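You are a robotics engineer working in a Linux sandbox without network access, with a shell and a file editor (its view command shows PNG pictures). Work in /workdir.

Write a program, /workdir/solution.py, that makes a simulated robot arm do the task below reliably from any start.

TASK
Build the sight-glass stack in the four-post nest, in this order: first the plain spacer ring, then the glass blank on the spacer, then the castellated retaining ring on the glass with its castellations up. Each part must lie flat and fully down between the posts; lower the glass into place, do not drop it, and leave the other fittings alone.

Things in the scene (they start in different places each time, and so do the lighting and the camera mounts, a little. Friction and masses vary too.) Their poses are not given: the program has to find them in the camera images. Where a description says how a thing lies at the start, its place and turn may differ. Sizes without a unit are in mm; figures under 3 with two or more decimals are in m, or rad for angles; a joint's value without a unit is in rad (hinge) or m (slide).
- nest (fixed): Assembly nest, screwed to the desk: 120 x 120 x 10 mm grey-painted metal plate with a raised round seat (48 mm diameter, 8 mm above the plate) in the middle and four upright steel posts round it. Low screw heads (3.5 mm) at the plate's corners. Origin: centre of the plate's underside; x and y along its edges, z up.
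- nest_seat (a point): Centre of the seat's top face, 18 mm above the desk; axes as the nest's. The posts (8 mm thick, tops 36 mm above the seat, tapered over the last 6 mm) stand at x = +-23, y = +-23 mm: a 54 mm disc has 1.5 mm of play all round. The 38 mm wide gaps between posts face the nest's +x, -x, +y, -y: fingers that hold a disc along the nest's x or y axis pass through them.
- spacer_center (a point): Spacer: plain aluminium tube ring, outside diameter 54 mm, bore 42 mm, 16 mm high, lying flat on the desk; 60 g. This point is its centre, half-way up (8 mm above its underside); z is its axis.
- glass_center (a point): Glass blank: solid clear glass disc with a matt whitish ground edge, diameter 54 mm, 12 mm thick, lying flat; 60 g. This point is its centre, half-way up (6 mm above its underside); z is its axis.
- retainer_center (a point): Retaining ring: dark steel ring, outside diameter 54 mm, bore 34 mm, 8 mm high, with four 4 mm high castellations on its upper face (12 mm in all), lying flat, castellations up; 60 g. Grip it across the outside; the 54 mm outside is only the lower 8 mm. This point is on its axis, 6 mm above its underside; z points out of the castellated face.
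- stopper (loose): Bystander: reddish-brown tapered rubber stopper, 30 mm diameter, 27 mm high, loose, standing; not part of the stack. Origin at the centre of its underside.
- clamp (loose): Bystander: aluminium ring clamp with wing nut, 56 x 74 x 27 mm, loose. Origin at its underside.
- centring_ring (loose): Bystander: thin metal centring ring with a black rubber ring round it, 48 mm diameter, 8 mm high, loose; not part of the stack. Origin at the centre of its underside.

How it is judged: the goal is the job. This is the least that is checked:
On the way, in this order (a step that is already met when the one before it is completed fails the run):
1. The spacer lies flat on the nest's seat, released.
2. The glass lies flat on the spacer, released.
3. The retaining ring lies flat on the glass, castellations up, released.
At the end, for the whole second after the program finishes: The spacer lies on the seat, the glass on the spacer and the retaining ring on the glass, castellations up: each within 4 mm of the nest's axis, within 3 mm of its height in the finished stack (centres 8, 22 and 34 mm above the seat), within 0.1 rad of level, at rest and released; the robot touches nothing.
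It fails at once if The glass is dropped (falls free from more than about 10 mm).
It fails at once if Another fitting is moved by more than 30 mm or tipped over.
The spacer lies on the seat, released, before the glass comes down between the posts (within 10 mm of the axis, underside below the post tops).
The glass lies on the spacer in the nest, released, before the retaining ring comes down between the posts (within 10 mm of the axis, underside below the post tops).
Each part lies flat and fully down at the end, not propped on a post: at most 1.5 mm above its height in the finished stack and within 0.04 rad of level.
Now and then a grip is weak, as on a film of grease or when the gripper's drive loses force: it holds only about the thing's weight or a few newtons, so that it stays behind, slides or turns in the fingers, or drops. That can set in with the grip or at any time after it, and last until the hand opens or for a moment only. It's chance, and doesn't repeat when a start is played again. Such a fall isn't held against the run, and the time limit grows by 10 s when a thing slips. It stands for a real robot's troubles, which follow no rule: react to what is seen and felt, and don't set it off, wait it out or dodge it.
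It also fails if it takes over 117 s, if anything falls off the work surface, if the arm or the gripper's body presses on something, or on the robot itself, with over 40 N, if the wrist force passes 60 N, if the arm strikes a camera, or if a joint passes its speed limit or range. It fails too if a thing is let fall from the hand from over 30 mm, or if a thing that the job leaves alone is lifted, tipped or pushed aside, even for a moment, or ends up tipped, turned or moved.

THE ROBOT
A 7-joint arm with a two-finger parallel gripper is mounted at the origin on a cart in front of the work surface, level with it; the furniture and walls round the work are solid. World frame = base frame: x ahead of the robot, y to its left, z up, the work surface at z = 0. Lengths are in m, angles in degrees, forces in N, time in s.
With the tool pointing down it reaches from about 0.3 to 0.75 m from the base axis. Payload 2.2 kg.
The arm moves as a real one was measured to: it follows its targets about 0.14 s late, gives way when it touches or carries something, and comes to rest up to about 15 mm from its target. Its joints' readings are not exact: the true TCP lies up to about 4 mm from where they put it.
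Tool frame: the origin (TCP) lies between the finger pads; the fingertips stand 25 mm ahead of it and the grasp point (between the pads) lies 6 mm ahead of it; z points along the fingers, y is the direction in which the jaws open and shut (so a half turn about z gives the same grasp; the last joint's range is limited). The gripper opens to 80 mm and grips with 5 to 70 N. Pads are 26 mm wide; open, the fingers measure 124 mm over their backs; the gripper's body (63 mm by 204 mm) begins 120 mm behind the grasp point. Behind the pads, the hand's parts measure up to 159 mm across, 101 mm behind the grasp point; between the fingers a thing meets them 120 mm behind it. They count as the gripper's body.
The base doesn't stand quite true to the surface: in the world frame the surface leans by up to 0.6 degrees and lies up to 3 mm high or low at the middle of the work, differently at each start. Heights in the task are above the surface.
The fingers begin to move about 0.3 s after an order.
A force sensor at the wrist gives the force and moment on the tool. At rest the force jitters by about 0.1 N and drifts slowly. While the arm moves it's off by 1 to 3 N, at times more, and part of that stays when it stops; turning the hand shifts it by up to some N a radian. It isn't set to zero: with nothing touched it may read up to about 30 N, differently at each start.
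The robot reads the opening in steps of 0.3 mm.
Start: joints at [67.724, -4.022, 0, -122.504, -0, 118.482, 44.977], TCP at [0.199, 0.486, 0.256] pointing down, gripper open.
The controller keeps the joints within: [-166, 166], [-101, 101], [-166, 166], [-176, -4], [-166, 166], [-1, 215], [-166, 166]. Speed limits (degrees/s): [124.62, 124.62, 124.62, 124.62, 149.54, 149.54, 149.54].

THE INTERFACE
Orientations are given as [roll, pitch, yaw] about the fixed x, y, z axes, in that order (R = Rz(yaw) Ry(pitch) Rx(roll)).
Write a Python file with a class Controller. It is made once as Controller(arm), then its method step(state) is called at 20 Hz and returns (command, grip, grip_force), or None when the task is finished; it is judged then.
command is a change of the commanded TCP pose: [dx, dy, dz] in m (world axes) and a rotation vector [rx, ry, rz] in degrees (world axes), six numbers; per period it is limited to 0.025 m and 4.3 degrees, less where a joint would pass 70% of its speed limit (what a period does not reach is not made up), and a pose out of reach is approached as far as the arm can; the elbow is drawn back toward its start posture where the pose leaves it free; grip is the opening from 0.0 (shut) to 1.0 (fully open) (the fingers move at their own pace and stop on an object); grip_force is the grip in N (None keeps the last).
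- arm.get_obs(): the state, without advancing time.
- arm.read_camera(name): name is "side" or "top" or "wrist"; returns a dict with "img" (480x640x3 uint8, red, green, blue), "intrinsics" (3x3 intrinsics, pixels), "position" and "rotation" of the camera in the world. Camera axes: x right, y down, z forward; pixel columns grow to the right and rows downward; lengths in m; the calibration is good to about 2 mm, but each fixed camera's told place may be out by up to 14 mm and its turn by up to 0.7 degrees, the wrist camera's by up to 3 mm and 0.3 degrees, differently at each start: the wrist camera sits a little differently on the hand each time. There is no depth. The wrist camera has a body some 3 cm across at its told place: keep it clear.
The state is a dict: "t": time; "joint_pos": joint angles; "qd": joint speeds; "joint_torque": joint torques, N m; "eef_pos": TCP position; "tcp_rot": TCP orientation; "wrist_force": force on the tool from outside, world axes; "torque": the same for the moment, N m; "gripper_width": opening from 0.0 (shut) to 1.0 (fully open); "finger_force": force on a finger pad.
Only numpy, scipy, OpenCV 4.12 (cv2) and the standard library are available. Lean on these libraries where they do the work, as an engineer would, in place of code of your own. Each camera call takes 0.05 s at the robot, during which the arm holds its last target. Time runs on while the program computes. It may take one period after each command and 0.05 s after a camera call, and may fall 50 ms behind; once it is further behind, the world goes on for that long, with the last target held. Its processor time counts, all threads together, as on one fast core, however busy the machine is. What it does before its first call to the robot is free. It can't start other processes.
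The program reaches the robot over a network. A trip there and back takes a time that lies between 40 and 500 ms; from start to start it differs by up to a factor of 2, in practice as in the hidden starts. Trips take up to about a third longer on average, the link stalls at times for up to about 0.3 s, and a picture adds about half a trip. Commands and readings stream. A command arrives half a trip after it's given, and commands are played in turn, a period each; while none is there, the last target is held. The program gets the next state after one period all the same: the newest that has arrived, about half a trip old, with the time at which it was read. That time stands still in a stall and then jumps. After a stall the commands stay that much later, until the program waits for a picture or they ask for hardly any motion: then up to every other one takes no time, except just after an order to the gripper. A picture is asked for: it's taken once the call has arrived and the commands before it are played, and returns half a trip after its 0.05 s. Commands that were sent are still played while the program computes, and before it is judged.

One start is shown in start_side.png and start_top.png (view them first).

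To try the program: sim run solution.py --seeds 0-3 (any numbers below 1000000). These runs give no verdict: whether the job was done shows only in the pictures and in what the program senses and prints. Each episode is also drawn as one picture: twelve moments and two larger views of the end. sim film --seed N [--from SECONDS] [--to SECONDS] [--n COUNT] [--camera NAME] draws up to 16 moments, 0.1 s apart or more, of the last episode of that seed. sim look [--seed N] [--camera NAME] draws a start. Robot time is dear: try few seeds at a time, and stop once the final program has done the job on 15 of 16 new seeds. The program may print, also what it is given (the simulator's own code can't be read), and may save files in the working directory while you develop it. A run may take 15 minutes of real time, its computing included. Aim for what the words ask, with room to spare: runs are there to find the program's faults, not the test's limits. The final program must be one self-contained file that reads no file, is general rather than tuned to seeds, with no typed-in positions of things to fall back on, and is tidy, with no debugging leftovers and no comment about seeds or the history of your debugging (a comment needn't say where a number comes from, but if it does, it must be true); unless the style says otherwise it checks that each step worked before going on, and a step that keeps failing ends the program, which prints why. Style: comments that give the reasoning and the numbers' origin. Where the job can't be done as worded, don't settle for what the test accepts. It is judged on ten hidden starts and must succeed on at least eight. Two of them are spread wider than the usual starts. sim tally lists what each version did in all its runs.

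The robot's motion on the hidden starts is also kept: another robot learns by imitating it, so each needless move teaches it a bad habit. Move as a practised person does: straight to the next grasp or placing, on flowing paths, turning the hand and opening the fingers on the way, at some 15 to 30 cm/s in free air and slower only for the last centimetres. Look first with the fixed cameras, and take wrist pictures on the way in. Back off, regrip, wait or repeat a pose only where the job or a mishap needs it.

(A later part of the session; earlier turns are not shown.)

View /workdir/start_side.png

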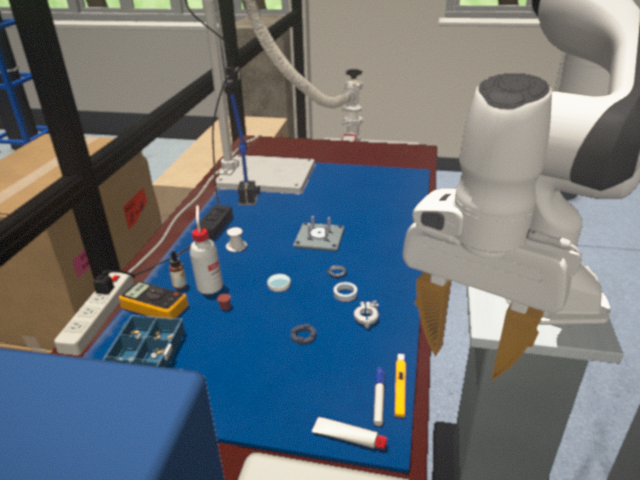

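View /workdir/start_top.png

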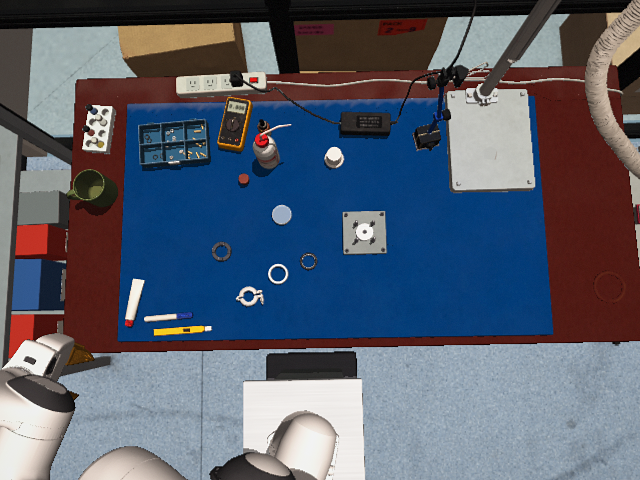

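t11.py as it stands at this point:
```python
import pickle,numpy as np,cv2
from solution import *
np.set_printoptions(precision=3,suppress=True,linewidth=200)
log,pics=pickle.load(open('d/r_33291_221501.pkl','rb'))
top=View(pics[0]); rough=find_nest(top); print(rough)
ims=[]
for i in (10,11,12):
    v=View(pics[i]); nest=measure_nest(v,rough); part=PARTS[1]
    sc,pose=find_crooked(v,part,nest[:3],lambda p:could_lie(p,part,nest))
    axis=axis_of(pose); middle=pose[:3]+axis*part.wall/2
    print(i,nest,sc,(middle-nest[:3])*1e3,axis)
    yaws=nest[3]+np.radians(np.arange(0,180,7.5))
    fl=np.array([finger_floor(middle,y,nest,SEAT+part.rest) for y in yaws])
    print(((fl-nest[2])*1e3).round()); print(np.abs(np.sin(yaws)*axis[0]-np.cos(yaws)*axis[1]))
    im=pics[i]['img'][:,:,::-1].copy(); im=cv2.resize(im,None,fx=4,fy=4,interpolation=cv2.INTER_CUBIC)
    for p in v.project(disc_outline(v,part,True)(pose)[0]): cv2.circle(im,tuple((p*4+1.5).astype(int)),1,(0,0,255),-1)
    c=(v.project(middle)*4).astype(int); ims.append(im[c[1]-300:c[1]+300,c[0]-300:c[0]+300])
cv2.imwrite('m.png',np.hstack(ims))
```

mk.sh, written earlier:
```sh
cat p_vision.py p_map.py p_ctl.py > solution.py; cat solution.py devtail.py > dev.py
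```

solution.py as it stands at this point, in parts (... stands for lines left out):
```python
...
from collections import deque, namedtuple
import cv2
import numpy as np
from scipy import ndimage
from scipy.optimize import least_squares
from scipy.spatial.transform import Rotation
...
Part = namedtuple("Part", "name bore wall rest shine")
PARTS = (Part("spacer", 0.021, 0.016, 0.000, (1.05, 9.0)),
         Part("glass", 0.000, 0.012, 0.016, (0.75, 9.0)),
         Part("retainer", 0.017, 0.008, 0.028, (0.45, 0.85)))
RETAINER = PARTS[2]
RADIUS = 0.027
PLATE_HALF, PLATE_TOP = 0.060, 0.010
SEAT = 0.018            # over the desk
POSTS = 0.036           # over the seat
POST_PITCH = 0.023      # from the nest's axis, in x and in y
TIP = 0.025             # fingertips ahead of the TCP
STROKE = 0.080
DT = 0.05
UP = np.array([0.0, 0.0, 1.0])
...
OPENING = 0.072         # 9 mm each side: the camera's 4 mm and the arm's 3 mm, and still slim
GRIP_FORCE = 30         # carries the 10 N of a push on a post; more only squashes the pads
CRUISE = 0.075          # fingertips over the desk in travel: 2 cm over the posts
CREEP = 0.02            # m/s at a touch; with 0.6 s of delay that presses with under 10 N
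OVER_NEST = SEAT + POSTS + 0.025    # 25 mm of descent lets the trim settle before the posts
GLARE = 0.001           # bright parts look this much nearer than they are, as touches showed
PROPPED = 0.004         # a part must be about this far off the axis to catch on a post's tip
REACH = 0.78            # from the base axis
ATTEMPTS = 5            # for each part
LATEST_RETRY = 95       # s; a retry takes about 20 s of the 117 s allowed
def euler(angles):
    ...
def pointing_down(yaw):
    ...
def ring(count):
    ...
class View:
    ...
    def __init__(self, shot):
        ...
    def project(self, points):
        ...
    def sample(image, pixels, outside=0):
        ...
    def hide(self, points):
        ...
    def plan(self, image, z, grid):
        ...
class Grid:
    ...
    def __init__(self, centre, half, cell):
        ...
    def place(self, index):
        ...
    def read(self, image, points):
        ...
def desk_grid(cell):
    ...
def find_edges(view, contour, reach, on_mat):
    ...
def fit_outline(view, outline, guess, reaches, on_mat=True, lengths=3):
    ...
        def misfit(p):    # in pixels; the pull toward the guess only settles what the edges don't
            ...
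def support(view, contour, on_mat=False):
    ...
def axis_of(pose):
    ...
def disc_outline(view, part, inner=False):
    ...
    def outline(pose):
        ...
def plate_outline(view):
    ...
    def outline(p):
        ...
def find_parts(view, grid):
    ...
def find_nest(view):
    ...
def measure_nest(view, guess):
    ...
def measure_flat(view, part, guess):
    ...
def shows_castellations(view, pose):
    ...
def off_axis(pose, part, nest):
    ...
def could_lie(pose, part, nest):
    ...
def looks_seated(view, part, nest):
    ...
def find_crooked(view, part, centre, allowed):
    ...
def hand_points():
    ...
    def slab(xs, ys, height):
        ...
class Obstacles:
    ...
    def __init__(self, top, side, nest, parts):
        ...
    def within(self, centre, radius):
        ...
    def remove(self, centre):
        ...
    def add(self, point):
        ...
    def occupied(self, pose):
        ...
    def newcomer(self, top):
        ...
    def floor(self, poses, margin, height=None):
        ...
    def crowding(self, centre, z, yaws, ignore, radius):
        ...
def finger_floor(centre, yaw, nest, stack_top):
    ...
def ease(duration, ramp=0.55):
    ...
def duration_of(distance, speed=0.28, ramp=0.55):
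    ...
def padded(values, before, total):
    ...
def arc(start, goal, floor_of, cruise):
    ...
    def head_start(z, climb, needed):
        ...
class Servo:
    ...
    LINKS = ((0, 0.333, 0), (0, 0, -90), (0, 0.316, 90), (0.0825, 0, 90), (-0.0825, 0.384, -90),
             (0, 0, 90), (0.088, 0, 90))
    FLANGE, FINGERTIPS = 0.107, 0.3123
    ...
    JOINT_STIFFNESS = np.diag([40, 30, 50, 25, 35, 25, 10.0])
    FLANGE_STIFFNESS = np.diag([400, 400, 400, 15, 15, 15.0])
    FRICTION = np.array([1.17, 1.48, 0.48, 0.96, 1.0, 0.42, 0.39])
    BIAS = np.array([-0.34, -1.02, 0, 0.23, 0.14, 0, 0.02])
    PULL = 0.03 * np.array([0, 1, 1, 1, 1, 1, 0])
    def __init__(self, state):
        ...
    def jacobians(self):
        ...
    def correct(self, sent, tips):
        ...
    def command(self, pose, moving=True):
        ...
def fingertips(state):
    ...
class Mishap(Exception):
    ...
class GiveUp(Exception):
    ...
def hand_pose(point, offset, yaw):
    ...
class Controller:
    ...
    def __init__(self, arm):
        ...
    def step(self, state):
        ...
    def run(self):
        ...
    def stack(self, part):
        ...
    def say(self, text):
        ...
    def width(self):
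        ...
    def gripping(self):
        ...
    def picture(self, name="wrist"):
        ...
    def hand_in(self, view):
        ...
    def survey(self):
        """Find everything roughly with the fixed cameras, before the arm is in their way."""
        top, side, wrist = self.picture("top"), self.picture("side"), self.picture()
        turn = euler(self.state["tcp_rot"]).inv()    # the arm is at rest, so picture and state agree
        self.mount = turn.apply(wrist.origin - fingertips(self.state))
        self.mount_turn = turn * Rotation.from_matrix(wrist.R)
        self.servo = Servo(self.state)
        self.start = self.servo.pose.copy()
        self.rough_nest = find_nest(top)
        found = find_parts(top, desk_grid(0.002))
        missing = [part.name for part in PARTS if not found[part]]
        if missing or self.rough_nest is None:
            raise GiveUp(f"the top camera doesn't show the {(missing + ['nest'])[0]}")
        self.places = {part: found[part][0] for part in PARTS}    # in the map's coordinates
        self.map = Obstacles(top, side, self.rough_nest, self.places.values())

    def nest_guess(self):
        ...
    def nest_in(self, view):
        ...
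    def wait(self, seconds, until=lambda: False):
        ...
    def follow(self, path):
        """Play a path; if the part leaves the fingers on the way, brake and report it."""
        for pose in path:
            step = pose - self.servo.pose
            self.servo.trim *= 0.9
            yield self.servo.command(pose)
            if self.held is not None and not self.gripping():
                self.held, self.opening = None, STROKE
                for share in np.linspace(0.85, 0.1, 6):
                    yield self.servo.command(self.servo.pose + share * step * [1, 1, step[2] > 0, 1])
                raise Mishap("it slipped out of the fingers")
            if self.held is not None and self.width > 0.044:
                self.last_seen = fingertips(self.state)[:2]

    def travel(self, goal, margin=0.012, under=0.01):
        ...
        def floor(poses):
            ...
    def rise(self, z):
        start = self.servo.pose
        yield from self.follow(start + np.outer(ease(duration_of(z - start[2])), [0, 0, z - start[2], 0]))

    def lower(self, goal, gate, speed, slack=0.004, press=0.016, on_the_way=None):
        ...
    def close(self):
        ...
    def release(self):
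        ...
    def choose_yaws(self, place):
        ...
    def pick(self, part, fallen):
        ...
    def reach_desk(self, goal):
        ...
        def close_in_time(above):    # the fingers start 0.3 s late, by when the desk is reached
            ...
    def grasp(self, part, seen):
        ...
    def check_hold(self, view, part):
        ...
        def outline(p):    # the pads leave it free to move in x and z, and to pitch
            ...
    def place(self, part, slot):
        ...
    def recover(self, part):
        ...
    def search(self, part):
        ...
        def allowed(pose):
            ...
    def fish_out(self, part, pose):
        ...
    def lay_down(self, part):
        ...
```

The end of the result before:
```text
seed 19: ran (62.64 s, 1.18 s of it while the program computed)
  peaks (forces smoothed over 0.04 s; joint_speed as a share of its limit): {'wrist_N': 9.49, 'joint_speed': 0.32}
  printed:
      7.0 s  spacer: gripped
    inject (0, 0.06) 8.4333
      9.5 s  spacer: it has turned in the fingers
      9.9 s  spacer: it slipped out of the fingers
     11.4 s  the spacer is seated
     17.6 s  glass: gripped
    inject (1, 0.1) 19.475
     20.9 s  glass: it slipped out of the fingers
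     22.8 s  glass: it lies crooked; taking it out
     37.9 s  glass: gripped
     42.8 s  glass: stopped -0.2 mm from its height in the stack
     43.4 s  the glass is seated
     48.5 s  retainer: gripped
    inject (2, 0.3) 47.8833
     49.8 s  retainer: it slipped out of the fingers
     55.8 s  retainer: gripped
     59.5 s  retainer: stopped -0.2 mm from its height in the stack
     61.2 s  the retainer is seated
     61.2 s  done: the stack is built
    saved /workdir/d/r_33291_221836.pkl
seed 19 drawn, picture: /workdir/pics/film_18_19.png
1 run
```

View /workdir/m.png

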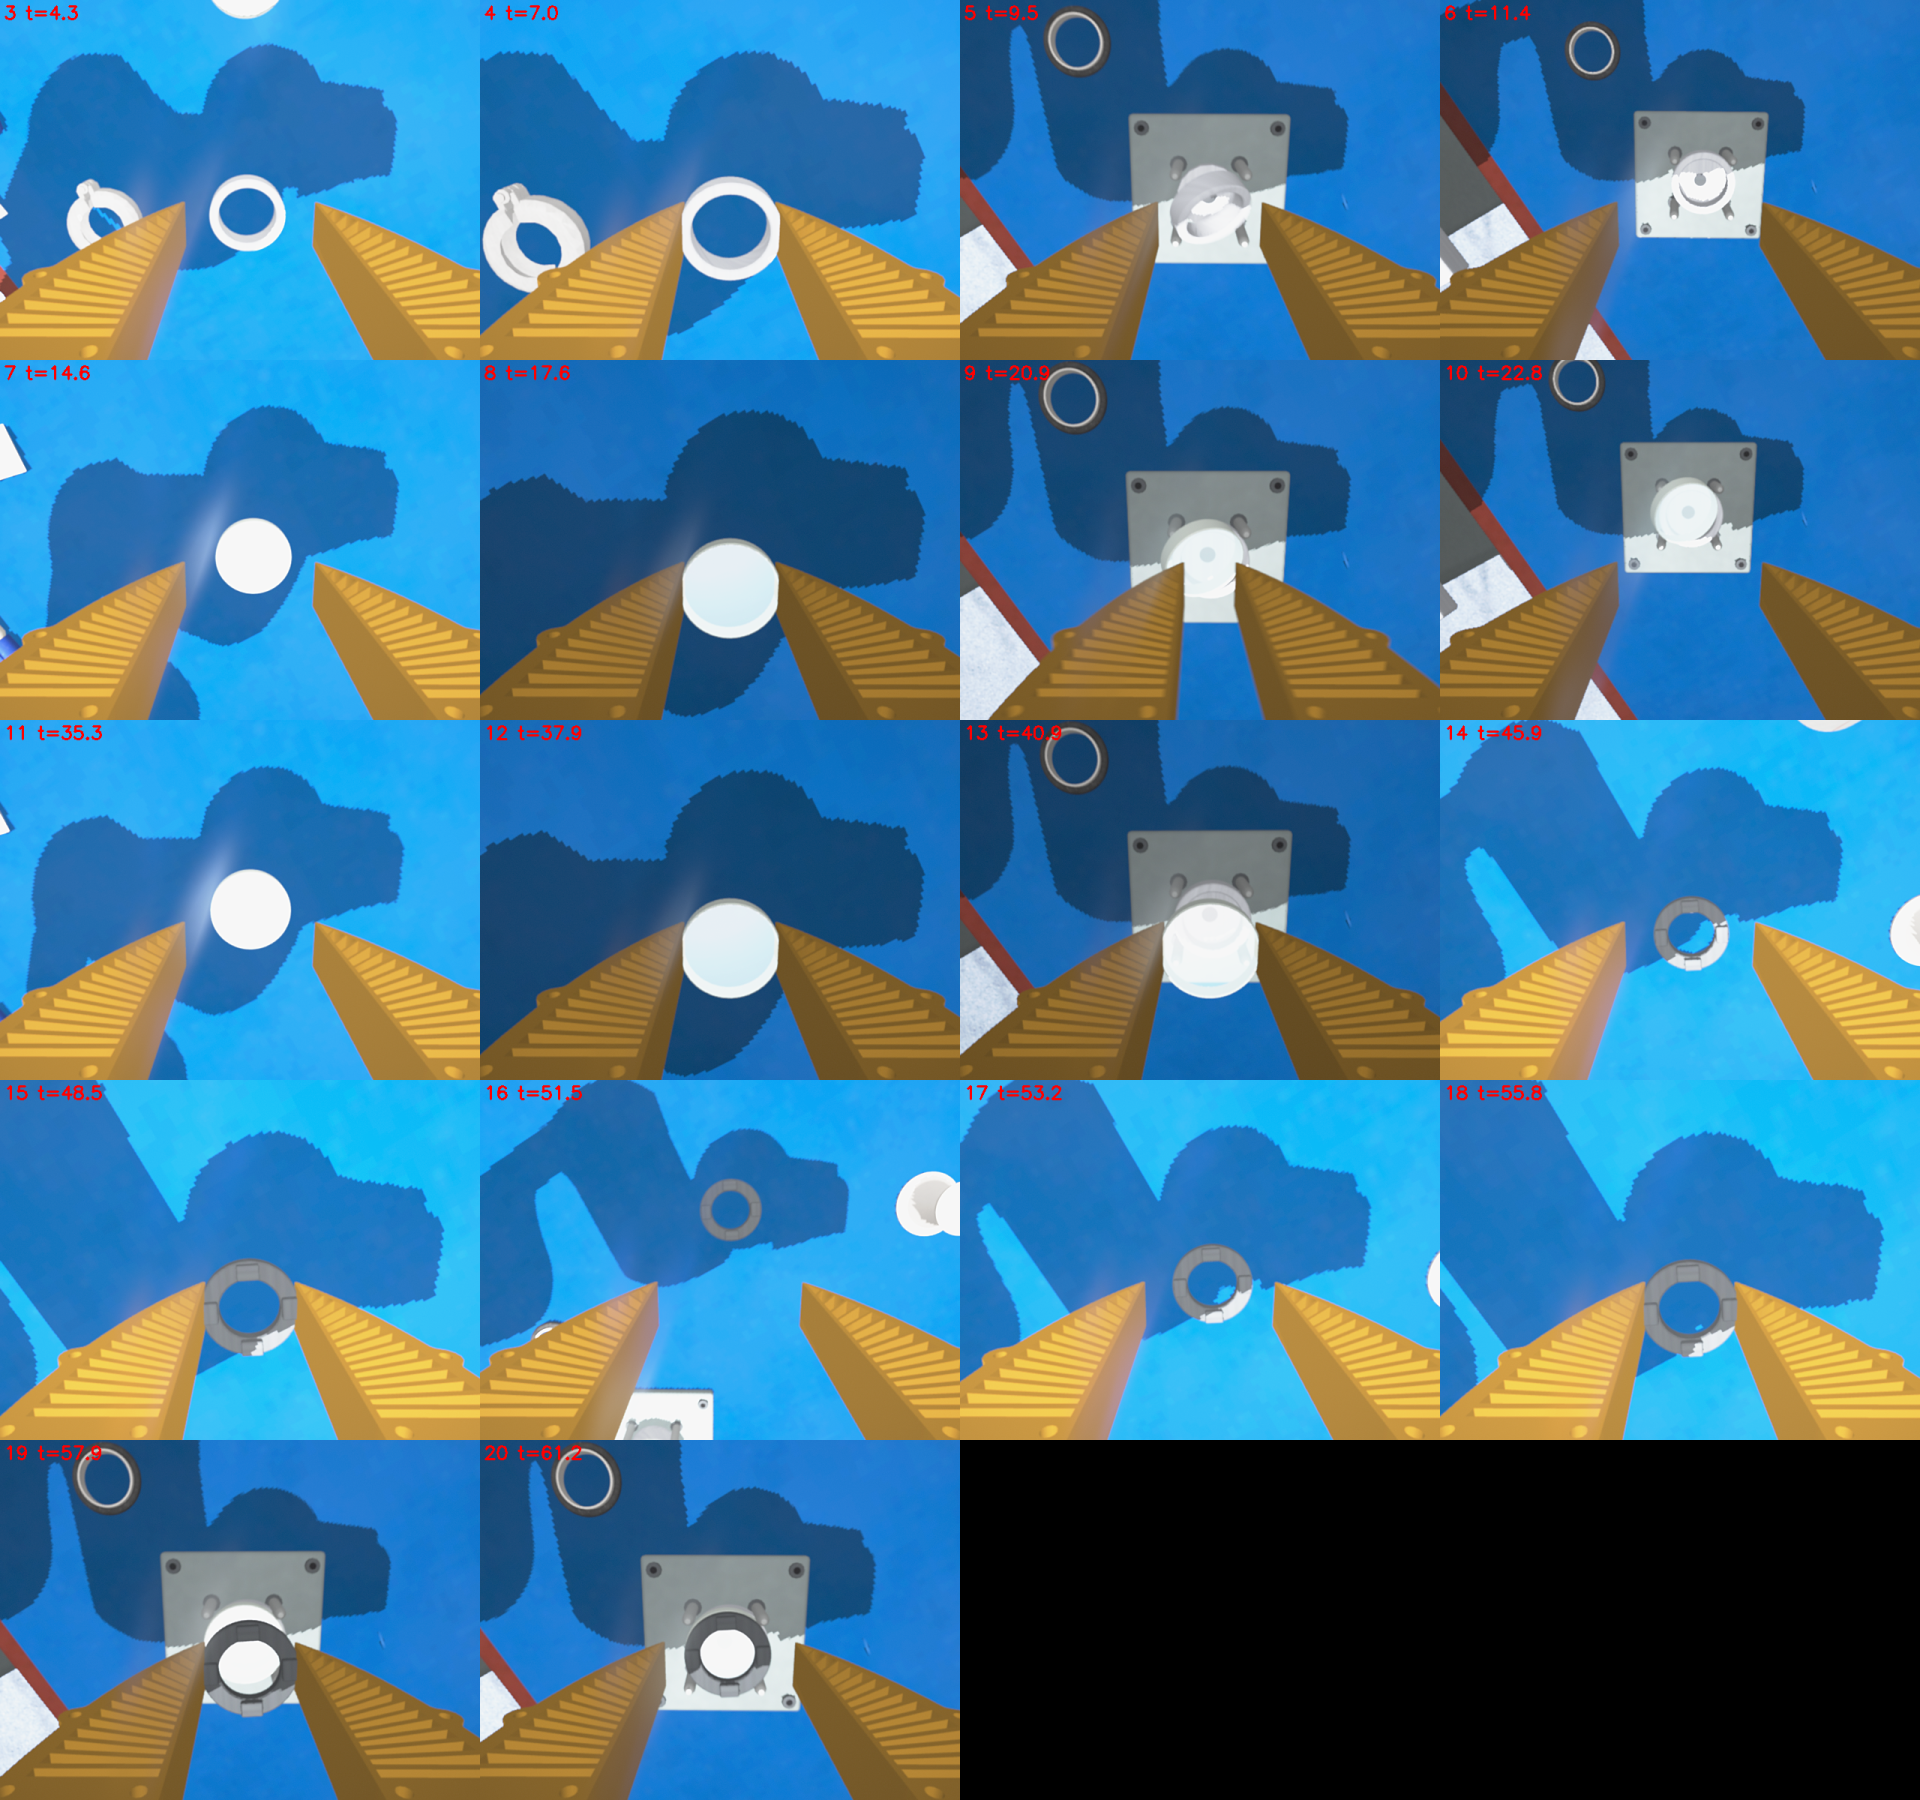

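```bash
cd /workdir && cp solution.py before.py && awk 'length>100{print FILENAME":"FNR":"$0}' p_vision.py p_map.py p_ctl.py
```

```text
p_vision.py:174:        params = least_squares(misfit, params, x_scale=scale, max_nfev=8, f_scale=max(0.5, reach / 8),
p_vision.py:191:    """A part's silhouette for any pose; with `inner`, also its bore's upper edge, or the glass's."""
p_vision.py:263:    return {part: [np.array(centre) for _, centre in sorted(found)] for part, found in matches.items()}
p_vision.py:311:    # In three quarters out of four. A plain face gave about 0.01, as do castellations in deep shade.
p_vision.py:335:        return score + 0.1 > find_crooked(view, part, nest[:3], lambda p: could_lie(p, part, nest))[0]
p_vision.py:360:            column, row = np.clip(np.round((at - view.project(middle)) / 2).astype(int) + 40, 0, 80).T
p_map.py:34:        side.origin[:2] -= (np.array(np.unravel_index(match.argmax(), match.shape)) - 10) * grid.cell
p_map.py:43:        self.bare = top.plan(inside & ~cv2.dilate(from_top, np.ones((5, 5), np.uint8)), 0.006, grid) > 0
p_map.py:51:        both = np.array([top.plan(from_top, z, grid) & side.plan(from_side, z, grid) for z in levels])
p_map.py:109:        for margin, price in ((0.0, 8), (0.005, 4), (0.01, 2), (0.015, 1), (0.02, 0.5), (0.03, 0.2)):
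p_map.py:172:    tails = [max(head_start(goal[2], fall, floor[::-1]), 4 * (cruise > goal[2])) for fall in options]
p_map.py:240:        step = pull + np.linalg.pinv(at_tips) @ (np.r_[change[:3], 0, 0, change[3]] - at_tips @ pull)
p_map.py:243:            self.sliding = np.clip(self.sliding + np.clip(step / np.radians(0.15), -0.5, 0.5), -1, 1)
p_ctl.py:13:    """The pose that brings a point fixed in the hand, at `offset` from the fingertips, to `point`."""
p_ctl.py:87:        turn = euler(self.state["tcp_rot"]).inv()    # the arm is at rest, so picture and state agree
p_ctl.py:127:                    yield self.servo.command(self.servo.pose + share * step * [1, 1, step[2] > 0, 1])
p_ctl.py:143:        yield from self.follow(start + np.outer(ease(duration_of(z - start[2])), [0, 0, z - start[2], 0]))
p_ctl.py:164:            if push > 18 or (stalled and push > (2.5 if above < slack else 10)) or above < -2 * slack:
p_ctl.py:188:        yield self.servo.command(np.r_[self.servo.pose[:2], tips[2], self.servo.pose[3]], moving=False)
p_ctl.py:234:        yield from self.reach_desk(hand_pose(seen - GLARE * UP, np.zeros(3) if first else self.centred, yaw))
p_ctl.py:238:        # A fall can turn the retainer over: its face is then plain, and its wall stands 4 mm higher.
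p_ctl.py:306:            self.say(f"{part.name}: it has slid {1000 * np.linalg.norm(moved):.1f} mm in the fingers")
p_ctl.py:349:            if found is None:    # it has rolled out of sight: clear the top camera's view and ask it
```

```bash
cd /workdir && python3 - <<'E'
R={'p_vision.py':[
('''x_scale=scale, max_nfev=8, f_scale=max(0.5, reach / 8),
                               loss=''','''x_scale=scale, f_scale=max(0.5, reach / 8),
                               max_nfev=8, loss='''),
("""A part's silhouette for any pose; with `inner`, also its bore's upper edge, or the glass's.""","""A part's silhouette for any pose; with `inner`, also the bore's or the glass's top edge."""),
("[np.array(centre) for _, centre in sorted(found)]","[np.array(xy) for _, xy in sorted(found)]"),
("A plain face gave about 0.01, as do castellations in deep shade.","A plain face gave 0.01, as do castellations in deep shade."),
("        return score + 0.1 > find_crooked(view, part, nest[:3], lambda p: could_lie(p, part, nest))[0]","        rival = find_crooked(view, part, nest[:3], lambda p: could_lie(p, part, nest))[0]\n        return score + 0.1 > rival"),
("            column, row = np.clip(np.round((at - view.project(middle)) / 2).astype(int) + 40, 0, 80).T","            cells = np.round((at - view.project(middle)) / 2).astype(int)\n            column, row = np.clip(cells + 40, 0, 80).T"),
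],'p_map.py':[
("        side.origin[:2] -= (np.array(np.unravel_index(match.argmax(), match.shape)) - 10) * grid.cell","        shift = np.array(np.unravel_index(match.argmax(), match.shape)) - 10\n        side.origin[:2] -= shift * grid.cell"),
("        self.bare = top.plan(inside & ~cv2.dilate(from_top, np.ones((5, 5), np.uint8)), 0.006, grid) > 0","        covered = cv2.dilate(from_top, np.ones((5, 5), np.uint8))\n        self.bare = top.plan(inside & ~covered, 0.006, grid) > 0"),
("side.plan(from_side, z, grid) for z in levels])","side.plan(from_side, z, grid)\n                         for z in levels])"),
("((0.0, 8), (0.005, 4)","((0, 8), (0.005, 4)"),
("4 * (cruise > goal[2])) for fall in options]","4 * (cruise > goal[2]))\n             for fall in options]"),
("        step = pull + np.linalg.pinv(at_tips) @ (np.r_[change[:3], 0, 0, change[3]] - at_tips @ pull)","        twist = np.r_[change[:3], 0, 0, change[3]]\n        step = pull + np.linalg.pinv(at_tips) @ (twist - at_tips @ pull)"),
("            self.sliding = np.clip(self.sliding + np.clip(step / np.radians(0.15), -0.5, 0.5), -1, 1)","            swing = np.clip(step / np.radians(0.15), -0.5, 0.5)\n            self.sliding = np.clip(self.sliding + swing, -1, 1)"),
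],'p_ctl.py':[
("The pose that brings a point fixed in the hand, at `offset` from the fingertips, to `point`.","The pose that brings a spot in the hand, at `offset` from the fingertips, to `point`."),
("# the arm is at rest, so picture and state agree","# at rest, so picture and state agree"),
("                for share in np.linspace(0.85, 0.1, 6):\n                    yield self.servo.command(self.servo.pose + share * step * [1, 1, step[2] > 0, 1])","                step[2] = max(step[2], 0)\n                for share in np.linspace(0.85, 0.1, 6):\n                    yield self.servo.command(self.servo.pose + share * step)"),
("        start = self.servo.pose\n        yield from self.follow(start + np.outer(ease(duration_of(z - start[2])), [0, 0, z - start[2], 0]))","        climb = z - self.servo.pose[2]\n        path = self.servo.pose + np.outer(ease(duration_of(climb)), [0, 0, climb, 0])\n        yield from self.follow(path)"),
("            if push > 18 or (stalled and push > (2.5 if above < slack else 10)) or above < -2 * slack:","            touched = stalled and push > (2.5 if above < slack else 10)\n            if touched or push > 18 or above < -2 * slack:"),
("        yield self.servo.command(np.r_[self.servo.pose[:2], tips[2], self.servo.pose[3]], moving=False)","        relaxed = np.r_[self.servo.pose[:2], tips[2], self.servo.pose[3]]\n        yield self.servo.command(relaxed, moving=False)"),
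("        yield from self.reach_desk(hand_pose(seen - GLARE * UP, np.zeros(3) if first else self.centred, yaw))","        aim = np.zeros(3) if first else self.centred\n        yield from self.reach_desk(hand_pose(seen - GLARE * UP, aim, yaw))"),
("its face is then plain, and its wall stands 4 mm higher.","its face is then plain, and its wall 4 mm higher."),
('''f"{part.name}: it has slid {1000 * np.linalg.norm(moved):.1f} mm in the fingers"''','''f"{part.name}: it has slid {1000 * np.linalg.norm(moved):.1f} mm in the grip"'''),
("# it has rolled out of sight: clear the top camera's view and ask it","# it has rolled away: clear the top camera's view and ask it"),
]}
for f,rs in R.items():
    s=open(f).read()
    for a,b in rs:
        assert s.count(a)==1,(f,a); s=s.replace(a,b)
    open(f,'w').write(s)
E
sh mk.sh; awk 'length>100{print FNR":"$0}' solution.py; python3 -m pyflakes solution.py 2>&1|head; python3 t11.py | head -3; md5sum solution.py; sim run solution.py --seeds 100-103
```

```text
[ 0.431 -0.172  0.    -0.521]
10 [ 0.42  -0.188 -0.001 -0.53 ] 0.8611111111111112 [-1.725  5.56  45.49 ] [ 0.137 -0.475  0.869]
[54. 54. 54. 54. 54. 54. 54. 54. 54. 54. 54. 54. 54. 54. 54. 54. 54. 54. 54. 54. 54. 54. 54. 54.]
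36d51a78144378b1db38e5936748b2aa  solution.py
seed 100: ran (41.4 s, 0.42 s of it while the program computed)
  peaks (forces smoothed over 0.04 s; joint_speed as a share of its limit): {'wrist_N': 11.31, 'joint_speed': 0.26}
  printed:
      8.0 s  spacer: gripped
     12.8 s  spacer: stopped -1.3 mm from its height in the stack
     13.4 s  the spacer is seated
     19.6 s  glass: gripped
     24.6 s  glass: stopped -1.2 mm from its height in the stack
     25.2 s  the glass is seated
     32.2 s  retainer: gripped
     37.7 s  retainer: stopped -1.2 mm from its height in the stack
     39.6 s  the retainer is seated
     39.6 s  done: the stack is built
seed 101: ran (33.25 s, 0.13 s of it while the program computed)
  peaks (forces smoothed over 0.04 s; joint_speed as a share of its limit): {'wrist_N': 5.63, 'joint_speed': 0.32}
  printed:
      6.6 s  spacer: gripped
     11.5 s  spacer: stopped +1.2 mm from its height in the stack
     12.0 s  the spacer is seated
     16.2 s  glass: the grip feels weak; gripping again
     18.0 s  glass: gripped
     21.2 s  glass: stopped +1.0 mm from its height in the stack
     21.7 s  the glass is seated
     26.6 s  retainer: gripped
     30.3 s  retainer: stopped +0.7 mm from its height in the stack
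     31.9 s  the retainer is seated
     31.9 s  done: the stack is built
seed 102: ran (37.11 s, 0.38 s of it while the program computed)
  peaks (forces smoothed over 0.04 s; joint_speed as a share of its limit): {'wrist_N': 12.12, 'joint_speed': 0.31}
  printed:
      7.4 s  spacer: gripped
     12.0 s  spacer: stopped -0.3 mm from its height in the stack
     12.5 s  the spacer is seated
     18.7 s  glass: gripped
     23.6 s  glass: stopped -0.3 mm from its height in the stack
     24.2 s  the glass is seated
     29.6 s  retainer: gripped
     33.8 s  retainer: stopped -0.1 mm from its height in the stack
     35.4 s  the retainer is seated
     35.4 s  done: the stack is built
seed 103: ran (42.32 s, 0.86 s of it while the program computed)
  peaks (forces smoothed over 0.04 s; joint_speed as a share of its limit): {'wrist_N': 11.39, 'joint_speed': 0.38}
  printed:
      7.2 s  spacer: gripped
     11.6 s  spacer: stopped -0.1 mm from its height in the stack
     12.2 s  the spacer is seated
     18.0 s  glass: the grip feels weak; gripping again
     20.2 s  glass: gripped
     25.3 s  glass: stopped -4.9 mm from its height in the stack
     26.6 s  the glass is seated
     33.3 s  retainer: gripped
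     38.9 s  retainer: stopped -0.4 mm from its height in the stack
     40.6 s  the retainer is seated
     40.6 s  done: the stack is built
seed 100 drawn, picture: /workdir/pics/film_22_100.png
seed 101 drawn, picture: /workdir/pics/film_22_101.png
seed 102 drawn, picture: /workdir/pics/film_22_102.png
seed 103 drawn, picture: /workdir/pics/film_22_103.png
4 run
```

```bash
cd /workdir && cat > ends.py <<'E'
import sys,glob,cv2,numpy as np,os
rows=[]
for s in sys.argv[1:]:
    f=max(glob.glob(f'pics/film_*_{s}.png'),key=os.path.getmtime); im=cv2.imread(f)
    z=lambda a:cv2.resize(a,(450,450),interpolation=cv2.INTER_CUBIC)
    first=z(im[40:225,40:225]); last=z(im[490:675,940:1125])
    r=np.hstack([first,last,z(im[790:1060,175:445]),im[675:,600:]]); cv2.putText(r,s,(5,30),0,1,(0,255,255),2); rows.append(r)
cv2.imwrite('m.png',np.vstack(rows))
E
python3 ends.py 100 101 102 103
```

View /workdir/m.png

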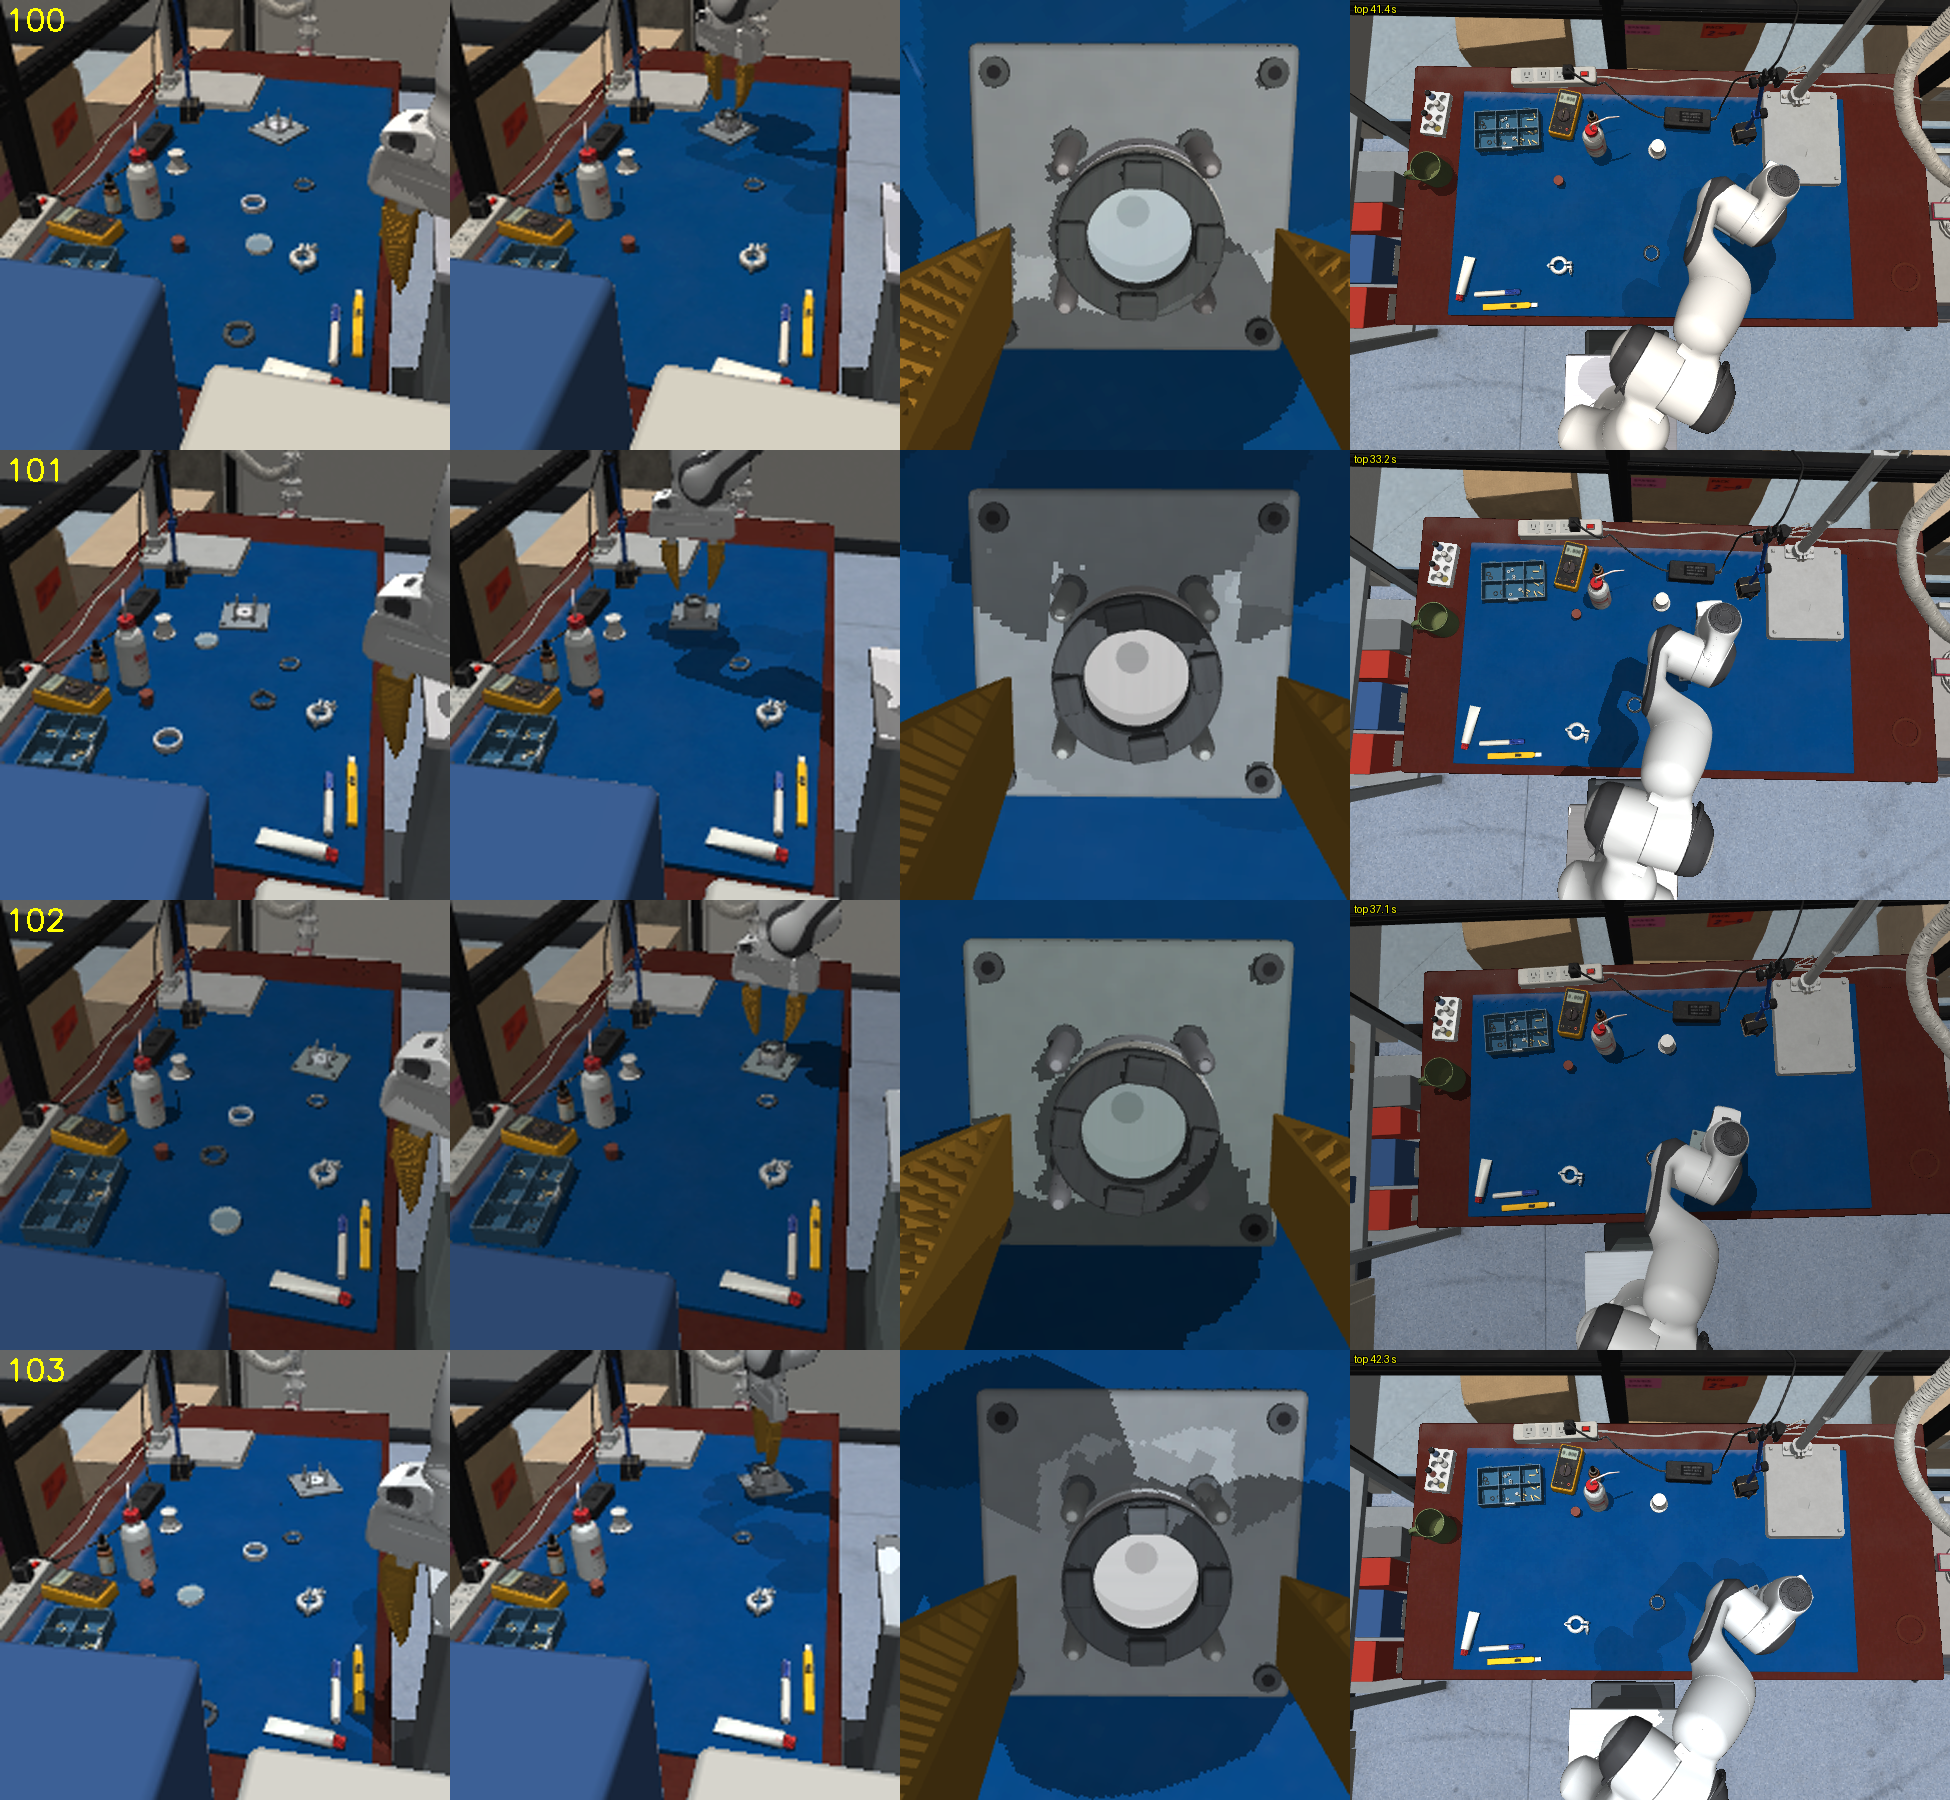

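```bash
cd /workdir && ls d | head -80; cat > t12.py <<'E'
import pickle,numpy as np,cv2
from solution import *
log,pics=pickle.load(open('d/r_34156_221248.pkl','rb'))
a=cv2.resize(pics[0]['img'][40:240,380:580,::-1],None,fx=4,fy=4,interpolation=cv2.INTER_CUBIC)
b=cv2.resize(pics[1]['img'][60:260,160:360,::-1],None,fx=4,fy=4,interpolation=cv2.INTER_CUBIC)
cv2.imwrite('m.png',np.hstack([a,b])); print(pics[0]['position'],pics[1]['position'])
E
python3 t12.py
```

View /workdir/m.png

```text
p1.pkl
r_32299_219504.pkl
r_32561_219921.pkl
r_32561_220574.pkl
r_32809_218921.pkl
r_33213_218756.pkl
r_33266_218909.pkl
r_33291_220508.pkl
r_33291_221501.pkl
r_33291_221836.pkl
r_34156_221248.pkl
r_34190_218790.pkl
r_34474_218360.pkl
r_34474_218576.pkl
r_34488_218770.pkl
r_36251_218742.pkl
r_36359_219854.pkl
start_1799215653593.pkl
[ 0.34156684 -0.06046599  1.38370577] [0.31066974 1.05295341 0.81223549]
```

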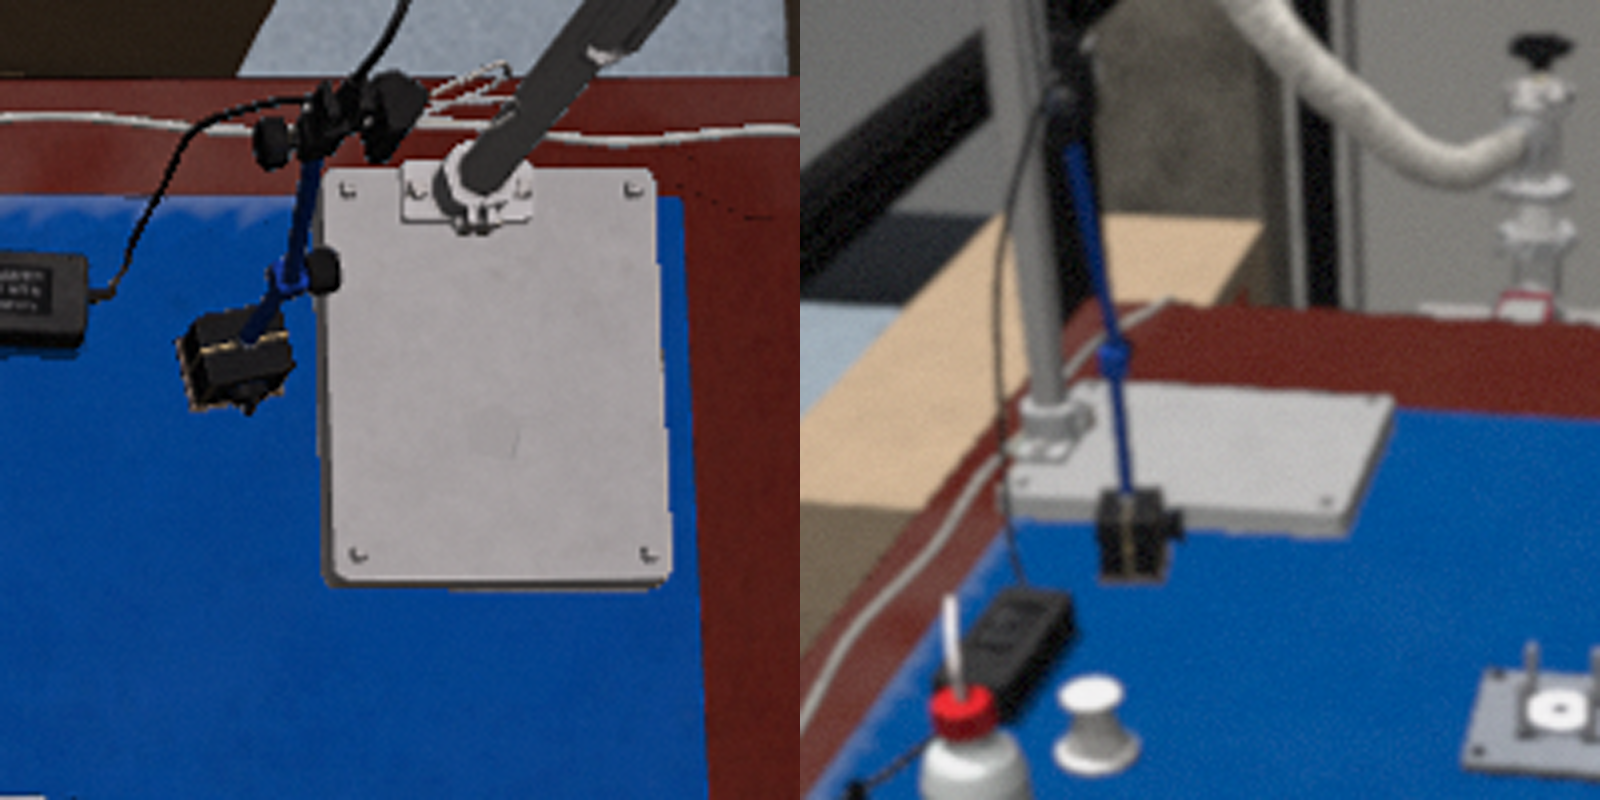

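```bash
cd /workdir && cat >> t12.py <<'E'
T,S=View(pics[0]),View(pics[1])
def tri(pa,pb):
    pa=np.array(pa)/4+[380,40]; pb=(np.array(pb)-[800,0])/4+[160,60]
    r=least_squares(lambda X:np.r_[T.project(X)-pa,S.project(X)-pb],[.7,-.3,.1]); return r.x.round(3),r.fun.round(1)
print('body',tri((238,360),(1132,535))); print('lens',tri((250,405),(1178,523))); print('joint',tri((288,280),(1114,358))); print('clamp',tri((330,125),(1065,95)))
E
python3 t12.py; sim run solution.py --seeds 104-109
```

```text
[ 0.34156684 -0.06046599  1.38370577] [0.31066974 1.05295341 0.81223549]
body (array([ 0.795, -0.339,  0.045]), array([-0.5, -2.8,  3.2,  0.7]))
lens (array([ 0.76 , -0.344,  0.055]), array([-0.4, -2.6,  2.9,  0.6]))
joint (array([ 0.794, -0.339,  0.191]), array([-0.5, -2.5,  3. ,  0.7]))
clamp (array([ 0.799, -0.316,  0.39 ]), array([-0.5, -2.3,  3.1,  0.8]))
seed 104: ran (50.25 s, 0.17 s of it while the program computed)
  peaks (forces smoothed over 0.04 s; joint_speed as a share of its limit): {'wrist_N': 9.75, 'joint_speed': 0.4}
  printed:
      7.7 s  spacer: gripped
     11.8 s  spacer: stopped +0.0 mm from its height in the stack
     12.4 s  the spacer is seated
     18.6 s  glass: gripped
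     21.9 s  glass: it has turned in the fingers
     31.6 s  glass: gripped
     36.6 s  glass: stopped -0.4 mm from its height in the stack
     37.1 s  the glass is seated
     43.0 s  retainer: gripped
     47.1 s  retainer: stopped -0.4 mm from its height in the stack
     48.8 s  the retainer is seated
     48.8 s  done: the stack is built
seed 105: ran (32.13 s, 0.5 s of it while the program computed)
  peaks (forces smoothed over 0.04 s; joint_speed as a share of its limit): {'wrist_N': 6.89, 'joint_speed': 0.35}
  printed:
      6.0 s  spacer: gripped
     10.9 s  spacer: stopped -0.2 mm from its height in the stack
     11.4 s  the spacer is seated
     16.1 s  glass: gripped
     19.5 s  glass: stopped -0.1 mm from its height in the stack
     20.0 s  the glass is seated
     24.9 s  retainer: gripped
     28.8 s  retainer: stopped -0.2 mm from its height in the stack
     30.3 s  the retainer is seated
     30.3 s  done: the stack is built
seed 106: ran (35.74 s, 0.41 s of it while the program computed)
  peaks (forces smoothed over 0.04 s; joint_speed as a share of its limit): {'wrist_N': 6.51, 'joint_speed': 0.32}
  printed:
      6.8 s  spacer: gripped
     11.5 s  spacer: stopped -2.2 mm from its height in the stack
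     12.5 s  the spacer is seated
     18.1 s  glass: gripped
     21.2 s  glass: it has slid 1.8 mm in the grip
     23.1 s  glass: stopped -3.9 mm from its height in the stack
     24.3 s  the glass is seated
     29.2 s  retainer: gripped
     32.8 s  retainer: stopped -0.9 mm from its height in the stack
     34.3 s  the retainer is seated
     34.3 s  done: the stack is built
seed 107: ran (34.99 s, 0.08 s of it while the program computed)
  peaks (forces smoothed over 0.04 s; joint_speed as a share of its limit): {'wrist_N': 8.25, 'joint_speed': 0.51}
  printed:
      6.8 s  spacer: gripped
     11.0 s  spacer: stopped -0.1 mm from its height in the stack
     11.5 s  the spacer is seated
     16.9 s  glass: gripped
     21.3 s  glass: stopped -0.1 mm from its height in the stack
     21.8 s  the glass is seated
     27.5 s  retainer: gripped
     32.0 s  retainer: stopped -0.1 mm from its height in the stack
     33.5 s  the retainer is seated
     33.5 s  done: the stack is built
seed 108: ran (33.27 s, 0.1 s of it while the program computed)
  peaks (forces smoothed over 0.04 s; joint_speed as a share of its limit): {'wrist_N': 11.37, 'joint_speed': 0.4}
  printed:
      7.0 s  spacer: gripped
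     10.9 s  spacer: stopped -0.2 mm from its height in the stack
     11.5 s  the spacer is seated
     16.3 s  glass: gripped
     20.0 s  glass: stopped -1.6 mm from its height in the stack
     20.6 s  the glass is seated
     26.0 s  retainer: gripped
     30.4 s  retainer: stopped -1.0 mm from its height in the stack
     31.8 s  the retainer is seated
     31.8 s  done: the stack is built
seed 109: ran (37.16 s, 0.08 s of it while the program computed)
  peaks (forces smoothed over 0.04 s; joint_speed as a share of its limit): {'wrist_N': 7.15, 'joint_speed': 0.35}
  printed:
      7.9 s  spacer: gripped
     12.3 s  spacer: stopped -0.1 mm from its height in the stack
     12.8 s  the spacer is seated
     19.0 s  glass: gripped
     23.1 s  glass: stopped +0.2 mm from its height in the stack
     23.7 s  the glass is seated
     29.5 s  retainer: gripped
     34.0 s  retainer: stopped -0.2 mm from its height in the stack
     35.7 s  the retainer is seated
     35.7 s  done: the stack is built
seed 104 drawn, picture: /workdir/pics/film_28_104.png
seed 105 drawn, picture: /workdir/pics/film_28_105.png
seed 106 drawn, picture: /workdir/pics/film_28_106.png
seed 107 drawn, picture: /workdir/pics/film_28_107.png
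seed 108 drawn, picture: /workdir/pics/film_28_108.png
seed 109 drawn, picture: /workdir/pics/film_28_109.png
6 run
```

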